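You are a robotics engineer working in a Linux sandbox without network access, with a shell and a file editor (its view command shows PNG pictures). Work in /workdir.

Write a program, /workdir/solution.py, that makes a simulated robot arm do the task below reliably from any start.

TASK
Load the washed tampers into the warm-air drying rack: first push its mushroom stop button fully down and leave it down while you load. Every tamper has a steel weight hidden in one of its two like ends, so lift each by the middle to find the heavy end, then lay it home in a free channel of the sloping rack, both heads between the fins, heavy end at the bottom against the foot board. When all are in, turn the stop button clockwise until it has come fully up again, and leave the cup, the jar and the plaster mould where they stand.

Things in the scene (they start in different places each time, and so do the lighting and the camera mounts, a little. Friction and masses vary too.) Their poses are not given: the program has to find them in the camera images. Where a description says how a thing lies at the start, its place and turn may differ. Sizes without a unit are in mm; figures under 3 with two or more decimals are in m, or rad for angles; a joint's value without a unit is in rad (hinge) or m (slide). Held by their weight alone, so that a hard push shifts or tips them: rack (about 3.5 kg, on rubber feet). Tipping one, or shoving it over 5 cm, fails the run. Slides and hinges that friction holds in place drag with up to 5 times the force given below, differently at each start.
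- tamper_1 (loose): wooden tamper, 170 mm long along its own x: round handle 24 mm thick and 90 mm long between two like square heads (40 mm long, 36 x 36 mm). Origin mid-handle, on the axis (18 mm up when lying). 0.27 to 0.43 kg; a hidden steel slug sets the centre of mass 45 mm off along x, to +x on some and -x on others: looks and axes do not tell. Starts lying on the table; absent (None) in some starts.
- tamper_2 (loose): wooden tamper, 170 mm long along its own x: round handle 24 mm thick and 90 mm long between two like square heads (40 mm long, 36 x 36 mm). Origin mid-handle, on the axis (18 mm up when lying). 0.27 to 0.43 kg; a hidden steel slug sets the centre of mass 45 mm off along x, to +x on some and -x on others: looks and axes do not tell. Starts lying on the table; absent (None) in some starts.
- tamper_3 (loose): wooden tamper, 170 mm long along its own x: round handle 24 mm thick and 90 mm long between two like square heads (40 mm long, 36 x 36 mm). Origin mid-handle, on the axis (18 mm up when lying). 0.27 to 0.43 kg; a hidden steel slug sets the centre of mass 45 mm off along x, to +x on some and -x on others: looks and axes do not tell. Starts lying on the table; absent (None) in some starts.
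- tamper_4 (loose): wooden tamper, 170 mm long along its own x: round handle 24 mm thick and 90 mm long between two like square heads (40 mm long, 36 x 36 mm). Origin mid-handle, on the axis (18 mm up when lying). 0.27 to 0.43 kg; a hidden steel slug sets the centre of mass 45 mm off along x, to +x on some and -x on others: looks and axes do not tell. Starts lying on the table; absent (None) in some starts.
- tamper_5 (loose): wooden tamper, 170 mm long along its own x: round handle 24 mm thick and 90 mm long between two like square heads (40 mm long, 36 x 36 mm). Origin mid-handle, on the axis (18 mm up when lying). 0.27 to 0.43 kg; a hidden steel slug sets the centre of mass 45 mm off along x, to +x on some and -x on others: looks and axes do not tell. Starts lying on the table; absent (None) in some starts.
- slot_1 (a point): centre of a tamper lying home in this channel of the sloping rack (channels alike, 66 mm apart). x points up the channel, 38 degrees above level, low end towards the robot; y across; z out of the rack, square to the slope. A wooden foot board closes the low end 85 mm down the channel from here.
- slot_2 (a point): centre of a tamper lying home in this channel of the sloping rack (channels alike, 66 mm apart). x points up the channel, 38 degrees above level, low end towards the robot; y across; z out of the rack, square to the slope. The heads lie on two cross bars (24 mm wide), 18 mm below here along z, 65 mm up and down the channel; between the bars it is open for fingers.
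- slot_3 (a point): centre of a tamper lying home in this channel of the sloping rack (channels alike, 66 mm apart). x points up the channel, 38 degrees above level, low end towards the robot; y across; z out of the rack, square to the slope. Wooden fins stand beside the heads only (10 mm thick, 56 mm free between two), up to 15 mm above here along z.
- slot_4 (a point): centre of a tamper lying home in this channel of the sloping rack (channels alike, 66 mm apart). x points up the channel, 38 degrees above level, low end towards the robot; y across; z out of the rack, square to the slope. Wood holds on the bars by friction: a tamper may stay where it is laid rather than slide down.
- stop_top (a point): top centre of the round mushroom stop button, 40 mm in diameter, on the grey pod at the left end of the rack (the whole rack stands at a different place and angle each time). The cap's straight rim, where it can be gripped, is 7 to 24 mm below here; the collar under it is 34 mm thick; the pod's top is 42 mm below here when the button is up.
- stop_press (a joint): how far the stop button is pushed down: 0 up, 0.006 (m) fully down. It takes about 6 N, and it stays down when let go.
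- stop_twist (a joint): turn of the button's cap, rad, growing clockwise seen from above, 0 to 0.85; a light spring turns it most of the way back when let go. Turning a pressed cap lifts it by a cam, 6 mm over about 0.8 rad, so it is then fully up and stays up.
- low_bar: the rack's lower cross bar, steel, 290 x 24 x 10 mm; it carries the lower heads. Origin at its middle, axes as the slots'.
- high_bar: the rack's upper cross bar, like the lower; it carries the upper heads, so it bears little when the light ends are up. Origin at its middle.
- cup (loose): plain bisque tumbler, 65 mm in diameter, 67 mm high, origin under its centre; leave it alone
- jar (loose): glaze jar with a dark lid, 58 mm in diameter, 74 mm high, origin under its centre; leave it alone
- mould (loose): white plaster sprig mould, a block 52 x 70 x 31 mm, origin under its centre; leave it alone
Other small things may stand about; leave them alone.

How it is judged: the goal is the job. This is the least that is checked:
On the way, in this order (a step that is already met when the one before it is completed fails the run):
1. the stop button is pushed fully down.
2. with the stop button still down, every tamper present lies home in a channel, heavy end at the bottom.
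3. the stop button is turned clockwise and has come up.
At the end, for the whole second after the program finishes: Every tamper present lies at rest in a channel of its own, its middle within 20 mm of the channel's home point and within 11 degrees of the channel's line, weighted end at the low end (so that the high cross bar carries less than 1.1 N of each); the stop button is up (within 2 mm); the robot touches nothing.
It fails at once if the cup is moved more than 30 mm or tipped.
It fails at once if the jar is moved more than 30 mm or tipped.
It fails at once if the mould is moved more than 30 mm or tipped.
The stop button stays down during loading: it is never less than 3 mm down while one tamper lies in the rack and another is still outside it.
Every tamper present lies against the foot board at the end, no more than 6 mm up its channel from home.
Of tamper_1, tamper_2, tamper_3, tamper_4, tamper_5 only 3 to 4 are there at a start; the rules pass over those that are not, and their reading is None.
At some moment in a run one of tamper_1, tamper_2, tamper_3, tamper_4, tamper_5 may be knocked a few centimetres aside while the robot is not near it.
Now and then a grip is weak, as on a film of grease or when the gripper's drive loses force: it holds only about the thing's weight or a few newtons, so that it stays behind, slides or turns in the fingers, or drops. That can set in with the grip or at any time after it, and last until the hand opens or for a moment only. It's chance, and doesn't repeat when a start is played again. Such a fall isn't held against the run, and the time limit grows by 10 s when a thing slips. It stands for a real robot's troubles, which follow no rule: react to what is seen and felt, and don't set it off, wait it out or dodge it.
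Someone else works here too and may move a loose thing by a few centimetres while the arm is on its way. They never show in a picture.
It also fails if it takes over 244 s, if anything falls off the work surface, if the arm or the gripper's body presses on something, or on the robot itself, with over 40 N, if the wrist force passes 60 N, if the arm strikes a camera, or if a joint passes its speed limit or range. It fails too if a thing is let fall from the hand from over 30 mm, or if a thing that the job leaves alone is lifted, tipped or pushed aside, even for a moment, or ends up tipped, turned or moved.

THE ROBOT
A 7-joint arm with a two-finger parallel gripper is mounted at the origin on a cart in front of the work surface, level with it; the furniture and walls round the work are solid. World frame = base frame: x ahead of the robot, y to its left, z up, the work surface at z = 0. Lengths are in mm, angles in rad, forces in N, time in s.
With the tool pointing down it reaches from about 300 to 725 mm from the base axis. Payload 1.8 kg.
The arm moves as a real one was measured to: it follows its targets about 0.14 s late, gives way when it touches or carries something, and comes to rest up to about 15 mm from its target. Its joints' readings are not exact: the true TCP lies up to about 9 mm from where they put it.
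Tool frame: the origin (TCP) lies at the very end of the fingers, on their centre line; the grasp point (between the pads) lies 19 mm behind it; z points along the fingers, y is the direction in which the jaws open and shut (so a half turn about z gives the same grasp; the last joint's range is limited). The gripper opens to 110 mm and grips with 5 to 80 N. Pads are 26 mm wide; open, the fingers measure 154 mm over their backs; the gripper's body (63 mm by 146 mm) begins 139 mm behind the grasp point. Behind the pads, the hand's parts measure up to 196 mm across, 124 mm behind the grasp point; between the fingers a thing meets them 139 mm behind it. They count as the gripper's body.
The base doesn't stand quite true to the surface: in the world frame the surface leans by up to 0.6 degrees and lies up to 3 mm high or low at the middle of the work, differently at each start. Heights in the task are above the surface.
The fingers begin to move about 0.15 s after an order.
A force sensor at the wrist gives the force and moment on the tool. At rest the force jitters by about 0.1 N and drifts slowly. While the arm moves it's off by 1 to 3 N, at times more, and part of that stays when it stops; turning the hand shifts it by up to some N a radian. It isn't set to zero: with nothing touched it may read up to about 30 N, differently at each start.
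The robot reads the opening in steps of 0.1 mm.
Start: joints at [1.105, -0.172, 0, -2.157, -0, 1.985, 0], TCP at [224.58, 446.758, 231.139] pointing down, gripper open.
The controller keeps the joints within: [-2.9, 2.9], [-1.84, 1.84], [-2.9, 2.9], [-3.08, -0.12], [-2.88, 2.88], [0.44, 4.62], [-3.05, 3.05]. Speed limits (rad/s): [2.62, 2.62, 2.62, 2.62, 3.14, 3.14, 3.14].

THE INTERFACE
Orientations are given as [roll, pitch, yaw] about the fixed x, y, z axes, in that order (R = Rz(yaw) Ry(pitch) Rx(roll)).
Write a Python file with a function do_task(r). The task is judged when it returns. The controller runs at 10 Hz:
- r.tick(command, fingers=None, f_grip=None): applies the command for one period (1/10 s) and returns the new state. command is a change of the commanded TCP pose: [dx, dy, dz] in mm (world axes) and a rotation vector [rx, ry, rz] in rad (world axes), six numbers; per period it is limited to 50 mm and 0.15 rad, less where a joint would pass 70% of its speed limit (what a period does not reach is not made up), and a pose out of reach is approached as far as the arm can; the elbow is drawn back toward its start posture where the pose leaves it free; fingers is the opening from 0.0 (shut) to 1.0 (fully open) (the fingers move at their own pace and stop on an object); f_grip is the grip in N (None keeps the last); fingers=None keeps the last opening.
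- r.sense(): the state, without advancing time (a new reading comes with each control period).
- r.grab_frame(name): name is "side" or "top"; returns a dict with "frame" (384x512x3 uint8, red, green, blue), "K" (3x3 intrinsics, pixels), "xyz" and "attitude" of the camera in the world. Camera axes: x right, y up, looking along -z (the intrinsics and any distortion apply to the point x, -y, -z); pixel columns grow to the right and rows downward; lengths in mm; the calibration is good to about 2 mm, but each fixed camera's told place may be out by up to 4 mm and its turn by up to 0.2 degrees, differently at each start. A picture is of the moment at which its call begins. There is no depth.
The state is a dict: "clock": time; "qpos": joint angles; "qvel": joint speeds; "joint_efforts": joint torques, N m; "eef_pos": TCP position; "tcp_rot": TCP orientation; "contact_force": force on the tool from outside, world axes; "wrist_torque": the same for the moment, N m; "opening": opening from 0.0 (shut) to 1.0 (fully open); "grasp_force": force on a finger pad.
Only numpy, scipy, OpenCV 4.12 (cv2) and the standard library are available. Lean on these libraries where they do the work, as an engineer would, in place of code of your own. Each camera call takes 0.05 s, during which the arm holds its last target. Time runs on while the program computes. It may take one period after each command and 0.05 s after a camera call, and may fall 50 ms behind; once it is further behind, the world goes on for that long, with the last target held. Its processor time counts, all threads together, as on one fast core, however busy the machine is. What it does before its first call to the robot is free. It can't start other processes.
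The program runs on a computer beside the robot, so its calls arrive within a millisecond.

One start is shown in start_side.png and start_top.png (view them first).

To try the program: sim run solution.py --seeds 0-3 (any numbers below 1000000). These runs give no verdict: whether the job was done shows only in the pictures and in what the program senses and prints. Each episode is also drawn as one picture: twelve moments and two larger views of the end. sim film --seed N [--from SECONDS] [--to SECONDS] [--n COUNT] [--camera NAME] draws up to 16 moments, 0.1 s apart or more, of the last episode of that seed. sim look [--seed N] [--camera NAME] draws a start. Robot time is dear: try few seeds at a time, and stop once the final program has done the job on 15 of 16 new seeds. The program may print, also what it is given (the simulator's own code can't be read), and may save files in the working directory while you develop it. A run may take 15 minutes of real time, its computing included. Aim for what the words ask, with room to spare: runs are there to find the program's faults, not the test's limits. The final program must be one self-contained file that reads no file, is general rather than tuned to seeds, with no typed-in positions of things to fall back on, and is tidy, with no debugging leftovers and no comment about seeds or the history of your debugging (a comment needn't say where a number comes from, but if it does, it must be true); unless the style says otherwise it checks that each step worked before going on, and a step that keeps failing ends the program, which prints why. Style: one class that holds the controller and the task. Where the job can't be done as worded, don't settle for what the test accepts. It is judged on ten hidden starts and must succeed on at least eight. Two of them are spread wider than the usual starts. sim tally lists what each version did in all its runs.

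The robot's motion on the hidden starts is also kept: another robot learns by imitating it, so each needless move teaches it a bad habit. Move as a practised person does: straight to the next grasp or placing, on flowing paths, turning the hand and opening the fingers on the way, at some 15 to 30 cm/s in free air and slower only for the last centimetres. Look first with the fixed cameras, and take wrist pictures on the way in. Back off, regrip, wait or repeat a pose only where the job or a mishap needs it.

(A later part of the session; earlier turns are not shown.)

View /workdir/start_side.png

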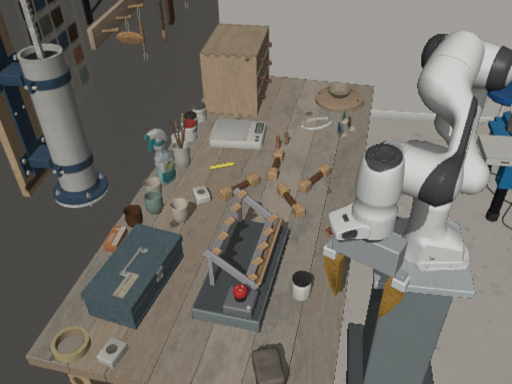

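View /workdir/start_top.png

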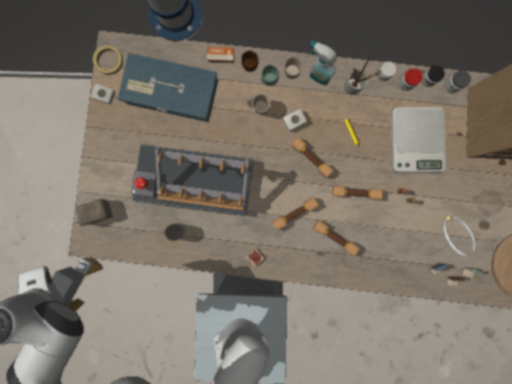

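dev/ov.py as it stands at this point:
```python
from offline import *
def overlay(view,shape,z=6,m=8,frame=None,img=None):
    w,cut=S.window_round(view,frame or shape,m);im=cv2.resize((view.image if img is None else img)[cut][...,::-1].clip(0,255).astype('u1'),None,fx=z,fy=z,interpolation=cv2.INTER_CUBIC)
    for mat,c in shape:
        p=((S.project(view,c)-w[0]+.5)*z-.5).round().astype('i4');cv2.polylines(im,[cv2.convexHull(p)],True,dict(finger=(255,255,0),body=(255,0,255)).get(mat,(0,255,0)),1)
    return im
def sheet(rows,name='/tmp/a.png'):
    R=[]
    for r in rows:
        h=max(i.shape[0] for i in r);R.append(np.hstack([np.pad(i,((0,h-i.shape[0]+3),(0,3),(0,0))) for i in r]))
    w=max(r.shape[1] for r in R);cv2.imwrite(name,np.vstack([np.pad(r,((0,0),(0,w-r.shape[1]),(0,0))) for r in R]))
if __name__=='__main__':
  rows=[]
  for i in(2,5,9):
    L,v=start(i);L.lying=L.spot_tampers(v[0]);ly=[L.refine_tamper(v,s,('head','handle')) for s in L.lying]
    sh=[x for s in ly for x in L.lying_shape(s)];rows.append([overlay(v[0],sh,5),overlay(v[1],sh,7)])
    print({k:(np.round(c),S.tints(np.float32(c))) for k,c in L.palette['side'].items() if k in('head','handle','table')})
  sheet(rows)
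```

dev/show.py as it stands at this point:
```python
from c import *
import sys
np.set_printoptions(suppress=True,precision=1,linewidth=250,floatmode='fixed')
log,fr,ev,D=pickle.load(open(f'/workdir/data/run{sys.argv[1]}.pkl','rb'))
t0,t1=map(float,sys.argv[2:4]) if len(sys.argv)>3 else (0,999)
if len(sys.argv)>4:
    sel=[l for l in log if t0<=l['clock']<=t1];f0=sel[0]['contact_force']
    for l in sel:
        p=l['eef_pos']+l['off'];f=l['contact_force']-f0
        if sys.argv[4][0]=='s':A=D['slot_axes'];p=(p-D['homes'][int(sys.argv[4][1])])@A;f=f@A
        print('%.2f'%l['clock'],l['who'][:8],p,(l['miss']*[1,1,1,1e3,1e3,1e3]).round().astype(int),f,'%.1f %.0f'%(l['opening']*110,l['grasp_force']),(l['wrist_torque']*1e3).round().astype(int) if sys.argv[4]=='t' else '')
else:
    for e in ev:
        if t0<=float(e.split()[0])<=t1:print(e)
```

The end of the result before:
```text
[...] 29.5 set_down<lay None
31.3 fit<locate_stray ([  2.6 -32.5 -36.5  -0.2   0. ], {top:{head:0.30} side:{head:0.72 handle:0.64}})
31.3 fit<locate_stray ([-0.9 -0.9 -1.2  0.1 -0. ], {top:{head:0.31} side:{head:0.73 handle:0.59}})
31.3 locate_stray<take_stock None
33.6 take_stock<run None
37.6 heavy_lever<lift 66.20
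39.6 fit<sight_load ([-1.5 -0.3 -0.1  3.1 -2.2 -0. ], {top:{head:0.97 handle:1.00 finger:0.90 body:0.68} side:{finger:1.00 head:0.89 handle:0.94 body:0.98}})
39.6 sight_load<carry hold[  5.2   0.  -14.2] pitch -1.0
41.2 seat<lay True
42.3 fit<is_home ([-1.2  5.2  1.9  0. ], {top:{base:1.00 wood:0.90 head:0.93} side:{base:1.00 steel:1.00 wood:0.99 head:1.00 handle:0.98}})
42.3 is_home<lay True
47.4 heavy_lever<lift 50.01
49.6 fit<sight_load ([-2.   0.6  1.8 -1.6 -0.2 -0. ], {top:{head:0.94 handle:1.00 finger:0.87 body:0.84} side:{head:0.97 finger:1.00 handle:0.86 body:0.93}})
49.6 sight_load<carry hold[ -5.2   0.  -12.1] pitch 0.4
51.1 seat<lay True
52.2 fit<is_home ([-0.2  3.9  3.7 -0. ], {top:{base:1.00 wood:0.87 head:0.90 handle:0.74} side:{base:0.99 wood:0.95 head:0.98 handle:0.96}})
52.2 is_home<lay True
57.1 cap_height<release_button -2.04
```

```bash
cd /workdir/dev; cat > rp.py <<'E'
from ov import *
def replay(n):
    log,fr,ev,D=pickle.load(open(f'../data/run{n}.pkl','rb'))
    L=S.RackLoader(Fake(fr[0][2],fr[0][1],fr[1][1]));v=L.look_round();L.find_rack(v);L.find_tampers(v)
    def view(t,name):
        f=min([f for f in fr if f[0]==name],key=lambda f:abs(f[2]['clock']-t));L.state=f[2];L.robot.f[name]=f[1];L.held_up=0;L.hand=lambda:f[4];return L.look(name)
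    return L,view,log,fr
E
python3 -c "
from rp import *
L,view,log,fr=replay(3);r1=[]
for t,c in((13.4,0),(53.3,2)):
  for n in('top','side'):
    v=view(t,n);sh=S.tamper_shape(L.home_spot(c));r1.append(overlay(v,sh+[x for x in L.rack_shape if x[0]=='wood'],8,12,frame=sh))
L,view,log,fr=replay(1);r2=[overlay(view(t,'side'),L.rack_shape[-1:],10,10) for t in(0,7,41.6,46.4,50.5)]
L,view,log,fr=replay(2);sh=[x for s in L.lying for x in S.tamper_shape(s)];r3=[overlay(view(t,n),sh,4,20) for t,n in((5,'side'),(42,'side'),(43.9,'top'))]
sheet([r1,r2,r3])
"; python3 show.py 1 9.3 10.2 s0;python3 show.py 1 11.3 14.6 s0 | cut -c1-90; python3 show.py 1 44 46.4 t; python3 show.py 2 3 6;python3 show.py 2 40 45; python3 show.py 4 25 26.6 t
```

View /tmp/a.png

```text
9.38 moves [ 36.0 -23.2  62.8] [ 2 -5  0  0 -1 -1] [0.0 0.0 0.0] 20.1 70 
9.53 moves [33.0 -1.9 59.7] [  9  -2   0   5 -12 -21] [-0.3  2.5 -0.2] 20.1 70 
9.62 seat [28.8  3.2 56.4] [ 17   2  -7  15 -12 -22] [0.7 1.1 1.2] 20.1 70 
9.72 seat [27.7 -0.4 46.7] [16  0 -4 10 -2  1] [ 1.7  0.8 -0.8] 20.1 70 
9.82 seat [23.7 -6.9 34.8] [12  4 -3 14  7 16] [ 2.4  0.6 -0.6] 20.1 70 
9.93 seat [ 19.1 -11.0  23.0] [ 8  9  1 18  7 21] [ 0.5 -0.4 -1.1] 20.1 70 
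10.03 seat [19.5 -8.9 16.0] [ 5 13  4 18  0 18] [-3.2 -1.6 29.9] 20.1 70 
10.12 steady_a [21.5 -5.7 12.9] [ 0  0  0 15  9 11] [ 1.2  1.8 -2.7] 20.1 70 
11.32 steady_a [41.3  1.2 52.5] [ 2  1 -8  4  2 -5] [0.0 0.0 0.0] 20.1 70 
11.53 seat [30.0  3.9 40.0] [ 7  0  0  6 -5 -4] [ 0.3 -2.1 -0.0] 20.1 70 
11.62 seat [31.2  2.1 36.4] [  9  -1   9   5 -10  -3] [ 0.5 -1.8  0.4] 20.1 70 
11.72 seat [31.5 -0.6 31.6] [ 6  0  6  6 -2 -1] [ 0.9 -2.7  0.9] 20.1 70 
11.82 seat [29.2 -2.4 25.5] [3 2 1 7 4 1] [ 1.8 -1.8  0.4] 20.1 70 
11.93 seat [24.3 -2.4 17.9] [ 2  4 -2 10  6  3] [ 1.7 -1.9  0.4] 20.1 70 
12.03 seat [18.6 -1.7 10.4] [ 2  4 -2 11  5  4] [ 1.3 -2.4 -0.8] 20.1 70 
12.12 seat [14.6 -1.6  4.0] [ 3  3 -1 10  0  4] [ 0.6 -1.7 -1.2] 20.1 70 
12.22 seat [12.1 -1.6 -1.1] [ 3  3 -1  8 -2  5] [ 1.3 -1.4  0.9] 20.1 70 
12.32 seat [ 9.6 -0.5 -5.6] [ 2  3 -1  9  0  2] [ 1.1 -2.4 -0.7] 20.1 70 
12.43 seat [ 6.9  0.9 -9.4] [ 1  2  0  7  1 -1] [ 0.8 -2.0  0.3] 20.1 70 
12.53 seat [  6.4   1.7 -11.5] [ 1  0  0  3  0 -4] [ 1.5 -1.7  0.4] 20.1 70 
12.62 seat [  6.3   1.8 -12.2] [-1 -1 -2 -2  1 -4] [ 1.5 -2.1  1.0] 20.1 70 
12.72 seat [  6.3   2.3 -12.3] [-3 -1 -4 -4  2 -4] [ 1.5 -2.3  1.3] 20.1 70 
12.82 seat [  6.3   3.0 -12.0] [-5 -2 -6 -5  3 -4] [ 2.3 -2.2  0.9] 20.1 70 
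12.93 seat [  6.3   3.6 -11.6] [-7 -3 -8 -7  4 -5] [ 3.9 -2.6  0.5] 20.1 70 
13.03 seat [  6.4   4.2 -11.1] [ -9  -4 -10 -11   7  -6] [ 3.9 -2.3  0.6] 20.1 70 
13.12 seat [  6.4   4.0 -10.7] [-11  -5 -12 -16  11  -7] [ 5.1 -1.4  0.3] 20.1 70 
13.22 seat [  6.5   3.9 -10.5] [-13  -5 -15 -20  15  -7] [ 5.0 -1.7  0.5] 20.1 70 
13.32 seat [  6.5   3.7 -10.9] [-16  -6 -17 -25  19  -8] [ 5.0 -1.2  0.9] 20.1 70 
13.43 seat [  6.5   3.5 -11.5] [-17  -6 -17 -27  21  -8] [ 4.8 -1.2  1.6] 20.1 70 
13.53 seat [  6.5   3.3 -12.0] [-17  -6 -17 -29  21  -7] [ 4.6 -0.8  2.4] 20.1 70 
13.62 seat [  6.5   3.2 -12.3] [-18  -5 -16 -31  22  -7] [ 5.0 -0.8  3.1] 20.1 70 
13.72 withdraw [  6.5   3.0 -12.5] [-18  -5 -16 -32  22  -7] [ 4.6 -0.8  3.4] 20.1 70 
13.82 withdraw [  6.1   2.8 -12.6] [-18  -5 -16 -33  22  -5] [ 3.6 -1.5  2.7] 29.2 0 
13.93 withdraw [  5.4   1.7 -13.0] [  0   0   0 -33  22  -5] [ 2.4 -1.4  3.1] 40.4 0 
14.03 look_on_ [  8.1  -1.0 -13.6] [  0   1   1 -31  21  -5] [ 1.6 -1.7  2.5] 41.8 0 
14.12 look_on_ [ 16.1  -6.2 -11.9] [ -3   3   0 -25  20  -3] [ 3.5 -2.2  2.1] 42.0 0 
14.22 look_on_ [23.5 -7.6 -6.7] [-10   7  -4 -13  21   4] [ 4.4 -2.4  4.3] 42.0 0 
14.32 look_on_ [26.9 -4.5 -0.2] [-16   7  -6  -4  24   6] [ 3.1 -1.5  3.6] 42.0 0 
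14.43 look_on_ [28.4 -0.2  6.4] [-17   3  -7  -2  25   4] [ 3.6 -1.5  2.9] 42.0 0 
14.53 look_on_ [27.4  2.6 12.2] [-16  -1  -7  -3  23   1] [ 3.2 -0.7  3.4] 42.0 0 
44.01 close [506.6 333.2  92.8] [-7 -4  3  0 -9 -3] [0.0 0.0 0.0] 64.0 0 [-39  36 -72]
44.11 close [504.6 332.0  92.4] [-3  0  4  6 -6 -4] [0.1 0.2 0.3] 55.0 0 [  2  47 -81]
44.21 close [502.1 334.4  93.2] [-2  3  4 11  1 -5] [ 1.3  1.2 -2.9] 37.1 30 [ 203 -537  -65]
44.31 release_ [502.2 334.4  93.2] [ 1  0  3 10  2 -4] [-0.4  2.2 -1.1] 37.1 30 [582 252 -70]
44.41 release_ [502.1 334.4  93.2] [ 1  0  3 12  6 -2] [-0.2  2.2 -1.2] 37.1 30 [720 244 -54]
44.51 release_ [502.0 334.5  93.2] [ 1  0  3 14  7  6] [ 0.4  3.3 -1.0] 37.1 30 [863 202 -50]
44.61 release_ [501.9 334.7  93.2] [ 1  0  3 14  7 11] [ 0.2  3.1 -0.7] 37.1 30 [960  86   8]
44.71 release_ [501.7 335.0  93.3] [ 1  0  4 15  7 13] [-0.2  2.9 -1.4] 37.1 30 [888   6 137]
44.81 release_ [501.7 335.3  93.7] [ 1  0  4 16  8 10] [1.3 2.2 1.8] 37.1 30 [800 301 175]
44.91 release_ [501.6 335.7  94.6] [ 1 -1  5 17  9  0] [ 0.6  3.2 -1.6] 37.1 30 [1199   87  290]
45.01 release_ [501.6 335.9  95.6] [ 1 -1  5 18 10 -5] [ 0.4  3.0 -2.4] 37.1 30 [1154  227  200]
45.11 release_ [501.5 336.2  96.5] [  1  -1   5  17  10 -10] [-0.9  3.8 -1.1] 37.1 30 [1209  177  179]
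45.21 release_ [501.5 336.4  97.3] [  1  -2   4  17   9 -18] [-0.9  3.7 -1.8] 37.1 30 [1282  134  132]
45.31 release_ [501.6 336.5  97.7] [  1  -2   4  18   8 -25] [-0.3  3.5 -1.5] 37.1 30 [1188  208  557]
45.41 release_ [501.6 336.5  97.8] [  1  -2   4  18   6 -35] [-1.1  4.2 -1.5] 37.1 30 [1435  376  744]
45.51 release_ [501.6 336.5  97.9] [  1  -2   4  19   6 -47] [-1.3  3.4  0.0] 37.1 30 [1185  327  786]
45.61 release_ [501.8 335.6  98.0] [  1  -2   4  19   6 -51] [-0.0  0.4  0.9] 46.2 0 [217  51 -64]
45.71 release_ [502.9 330.9  98.5] [  1  -1   4  20   6 -39] [-0.1  0.1  0.0] 61.8 0 [ 73 -25 -58]
45.81 release_ [504.9 327.3  99.5] [  0   0   0  25   4 -20] [-0.8  0.2  0.2] 63.7 0 [ 77 -27 -59]
45.91 release_ [506.4 325.8 101.8] [ -2   4  -1  26   4 -10] [-0.1 -0.0 -0.7] 64.0 0 [ 66 -82 -55]
46.01 release_ [506.0 324.7 108.3] [-3  5  0 18  2  4] [ 0.6 -1.0 -1.4] 64.0 0 [ 43 -85 -64]
46.11 release_ [504.1 325.0 122.4] [-3  6  3 13  0 14] [ 0.9  1.5 -1.8] 64.0 0 [ 34 -41 -60]
46.21 release_ [502.6 326.9 144.0] [-1  6  5 12 -2 18] [-0.2  0.8 -0.1] 64.0 0 [ 62 -39 -56]
46.31 release_ [502.0 329.8 167.5] [ 0  4  4 11 -1 17] [-1.3  0.6  0.6] 64.0 0 [ 92 -14 -57]
3.2 correct_hand<push_home d=-4.915170826704227 off=[ 2.  -2.  -4.8]
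3.2 push_home<press_button True
5.1 fit<refine_tamper ([ 1.4 -4.4  0. ], {side:{head:0.99 handle:0.50}})
5.1 spot_tampers<follow_tamper ([ 396.  -152.     9.1    2.9    0. ], [ 540.  -248.     9.1    0.4    0. ], [ 540.  -332.     9.1    0.2    0. ])
5.1 follow_tamper<reach_for None
5.1 reach_for<fetch None
5.6 spot_tampers<survey ([ 400.  -156.     9.1    2.9    0. ], [ 532.  -340.     9.1    0.3    0. ], [ 548.  -248.     9.1    0.5    0. ])
5.6 fit<refine_tamper ([-6.   0.9  0.1], {top:{head:1.00 handle:0.72}})
5.6 fit<refine_tamper ([-4.1 -3.3  0.1], {top:{head:1.00 handle:0.77}})
5.6 fit<refine_tamper ([0. 0. 0.], {top:{head:0.99 handle:0.66}})
5.6 take_stock<run None
40.6 spot_tampers<survey ([ 532.  -340.     9.1    0.3    0. ], [ 404.  -256.     9.1    3.     0. ], [ 396.  -156.     9.1    3.     0. ], [504.  -40.    9.1   3.    0. ])
40.6 fit<refine_tamper ([-4.5 -3.9  0.1], {top:{head:1.00 handle:0.83}})
40.6 fit<refine_tamper ([ 4.4 -2.7 -0. ], {top:{head:1.00 handle:0.72}})
40.6 fit<refine_tamper ([-1.2  1.6  0. ], {top:{head:0.99 handle:0.77}})
40.6 fit<refine_tamper ([-4.9  1.3  0. ], {top:{head:1.00 handle:0.66}})
40.6 take_stock<run None
41.7 fit<refine_tamper ([ 2.4 -3.3 -0. ], {side:{head:0.95 handle:1.00}})
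41.7 follow_tamper<reach_for [501.5 -42.    9.1   3.    0. ]
42.1 fit<sight_fingers ([3. 1.], {side:{finger:1.00 body:0.89}})
42.1 correct_hand<sight_fingers d=[3. 1.] off=[-0.8  4.7  0.5]
42.1 fit<refine_tamper ([ 2.5 -3.6 -0. ], {side:{head:0.95 handle:0.93}})
42.1 follow_tamper<reach_for [501.6 -42.3   9.1   3.    0. ]
42.3 reach_for<fetch ([501.6 -42.3   9.1   3.    0. ], {'pose': array([501.6, -42.3,  -6.9,   0. ,   0. ,  -0.2]), 'opening': 52, 'worth': 14.0, 'entry': array([499.1, -38.7, )
43.0 lower<pick_up False
43.0 pick_up<fetch None
43.9 spot_tampers<survey ([ 532.  -340.     9.1    0.5    0. ], [ 400.  -256.     9.1    3.     0. ])
43.9 fit<refine_tamper ([-5.  -3.3 -0.1], {top:{head:1.00 handle:0.83}})
43.9 fit<refine_tamper ([ 8.6 -2.3 -0. ], {top:{head:1.00 handle:0.62}})
43.9 take_stock<run None
44.1 fit<refine_tamper ([ 2.5 -3.  -0. ], {side:{head:0.94 handle:1.00}})
44.1 follow_tamper<reach_for [501.6 -41.7   9.1   3.    0. ]
44.7 fit<sight_fingers ([ 1.7 -0. ], {side:{finger:1.00 body:0.88}})
44.7 correct_hand<sight_fingers d=[ 1.7 -0. ] off=[-0.1  5.3  0.2]
44.7 fit<refine_tamper ([ 2.5 -4.  -0. ], {side:{head:0.95 handle:0.88}})
44.7 follow_tamper<reach_for [501.6 -42.8   9.1   3.    0. ]
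44.9 reach_for<fetch ([501.6 -42.8   9.1   3.    0. ], {'pose': array([501.6, -42.8,  -6.9,   0. ,   0. ,  -0.2]), 'opening': 52, 'worth': 14.0, 'entry': array([499.1, -38.7, )
25.00 lower [ 530.2 -318.8   17.2] [-5 -1 -5  0 -1  2] [0.0 0.0 0.0] 52.0 0 [-123  141  -34]
25.10 lower [ 529.7 -320.2   12.0] [-3  1 -8 -2  2  6] [ 1.0 -0.5 -0.4] 52.0 0 [-158  153  -33]
25.20 lower [ 529.4 -319.6    5.3] [-3  2 -5 -4  4  7] [ 1.1  1.0 -1.0] 52.0 0 [-149  166  -38]
25.30 close [ 530.0 -319.6    4.9] [-2  1 -2 -6  4  6] [-0.5  0.6  2.5] 52.0 1 [-161  533  -43]
25.40 close [ 530.5 -319.6    4.5] [-3  1 -4 -6  6  5] [-1.1  0.5  6.3] 43.0 4 [-209  711  -29]
25.50 close [ 531.6 -319.7    4.4] [-3  1 -4 -6  8  2] [-2.4  0.0  9.1] 20.1 73 [-333 1119  -83]
25.70 lift [ 531.6 -319.8    4.6] [ 0  0  0 -5 10 -1] [-0.4  0.3  1.7] 20.1 25 [-110  439  -14]
25.80 lift [ 532.7 -319.4    5.5] [ 0  0  0 -6 10 -6] [-0.2  0.3 -2.8] 20.7 18 [-228  222   -6]
25.90 lift [ 533.3 -318.3    9.1] [ -1   0   4  -3   7 -14] [ 0.6  0.4 -3.3] 20.7 19 [-124  248   -3]
26.00 lift [ 534.2 -317.5   18.5] [ -2  -1  12  -2   0 -16] [-0.3  1.2 -4.6] 17.2 70 [-259   30  -37]
26.10 lift [ 535.3 -318.1   34.1] [ -3  -2  16  -2  -5 -12] [ 0.5  0.5 -5.0] 17.2 70 [-244    0  -41]
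26.20 lift [ 535.9 -319.5   54.6] [-4 -2 14 -2 -5 -8] [-0.1  0.4 -4.9] 17.2 70 [-270    6  -45]
26.30 set_down [ 535.1 -320.9   75.4] [-4  0  7 -2 -1 -5] [-0.0  0.5 -4.2] 17.2 70 [-301   29  -39]
26.40 set_down [ 532.8 -321.0   94.3] [-4  1 -1 -2  4 -3] [-1.1 -0.4 -4.8] 17.2 70 [-323   95  -30]
26.50 set_down [ 530.6 -319.6  112.3] [-1  1 -7 -3  5 -2] [-1.5  0.2 -3.8] 17.2 70 [-361  147  -29]
26.60 set_down [ 530.1 -315.8  129.5] [ 1  0 -5 -4  3 -2] [ 1.2  0.1 -3.3] 17.2 70 [-429  127  -32]
```

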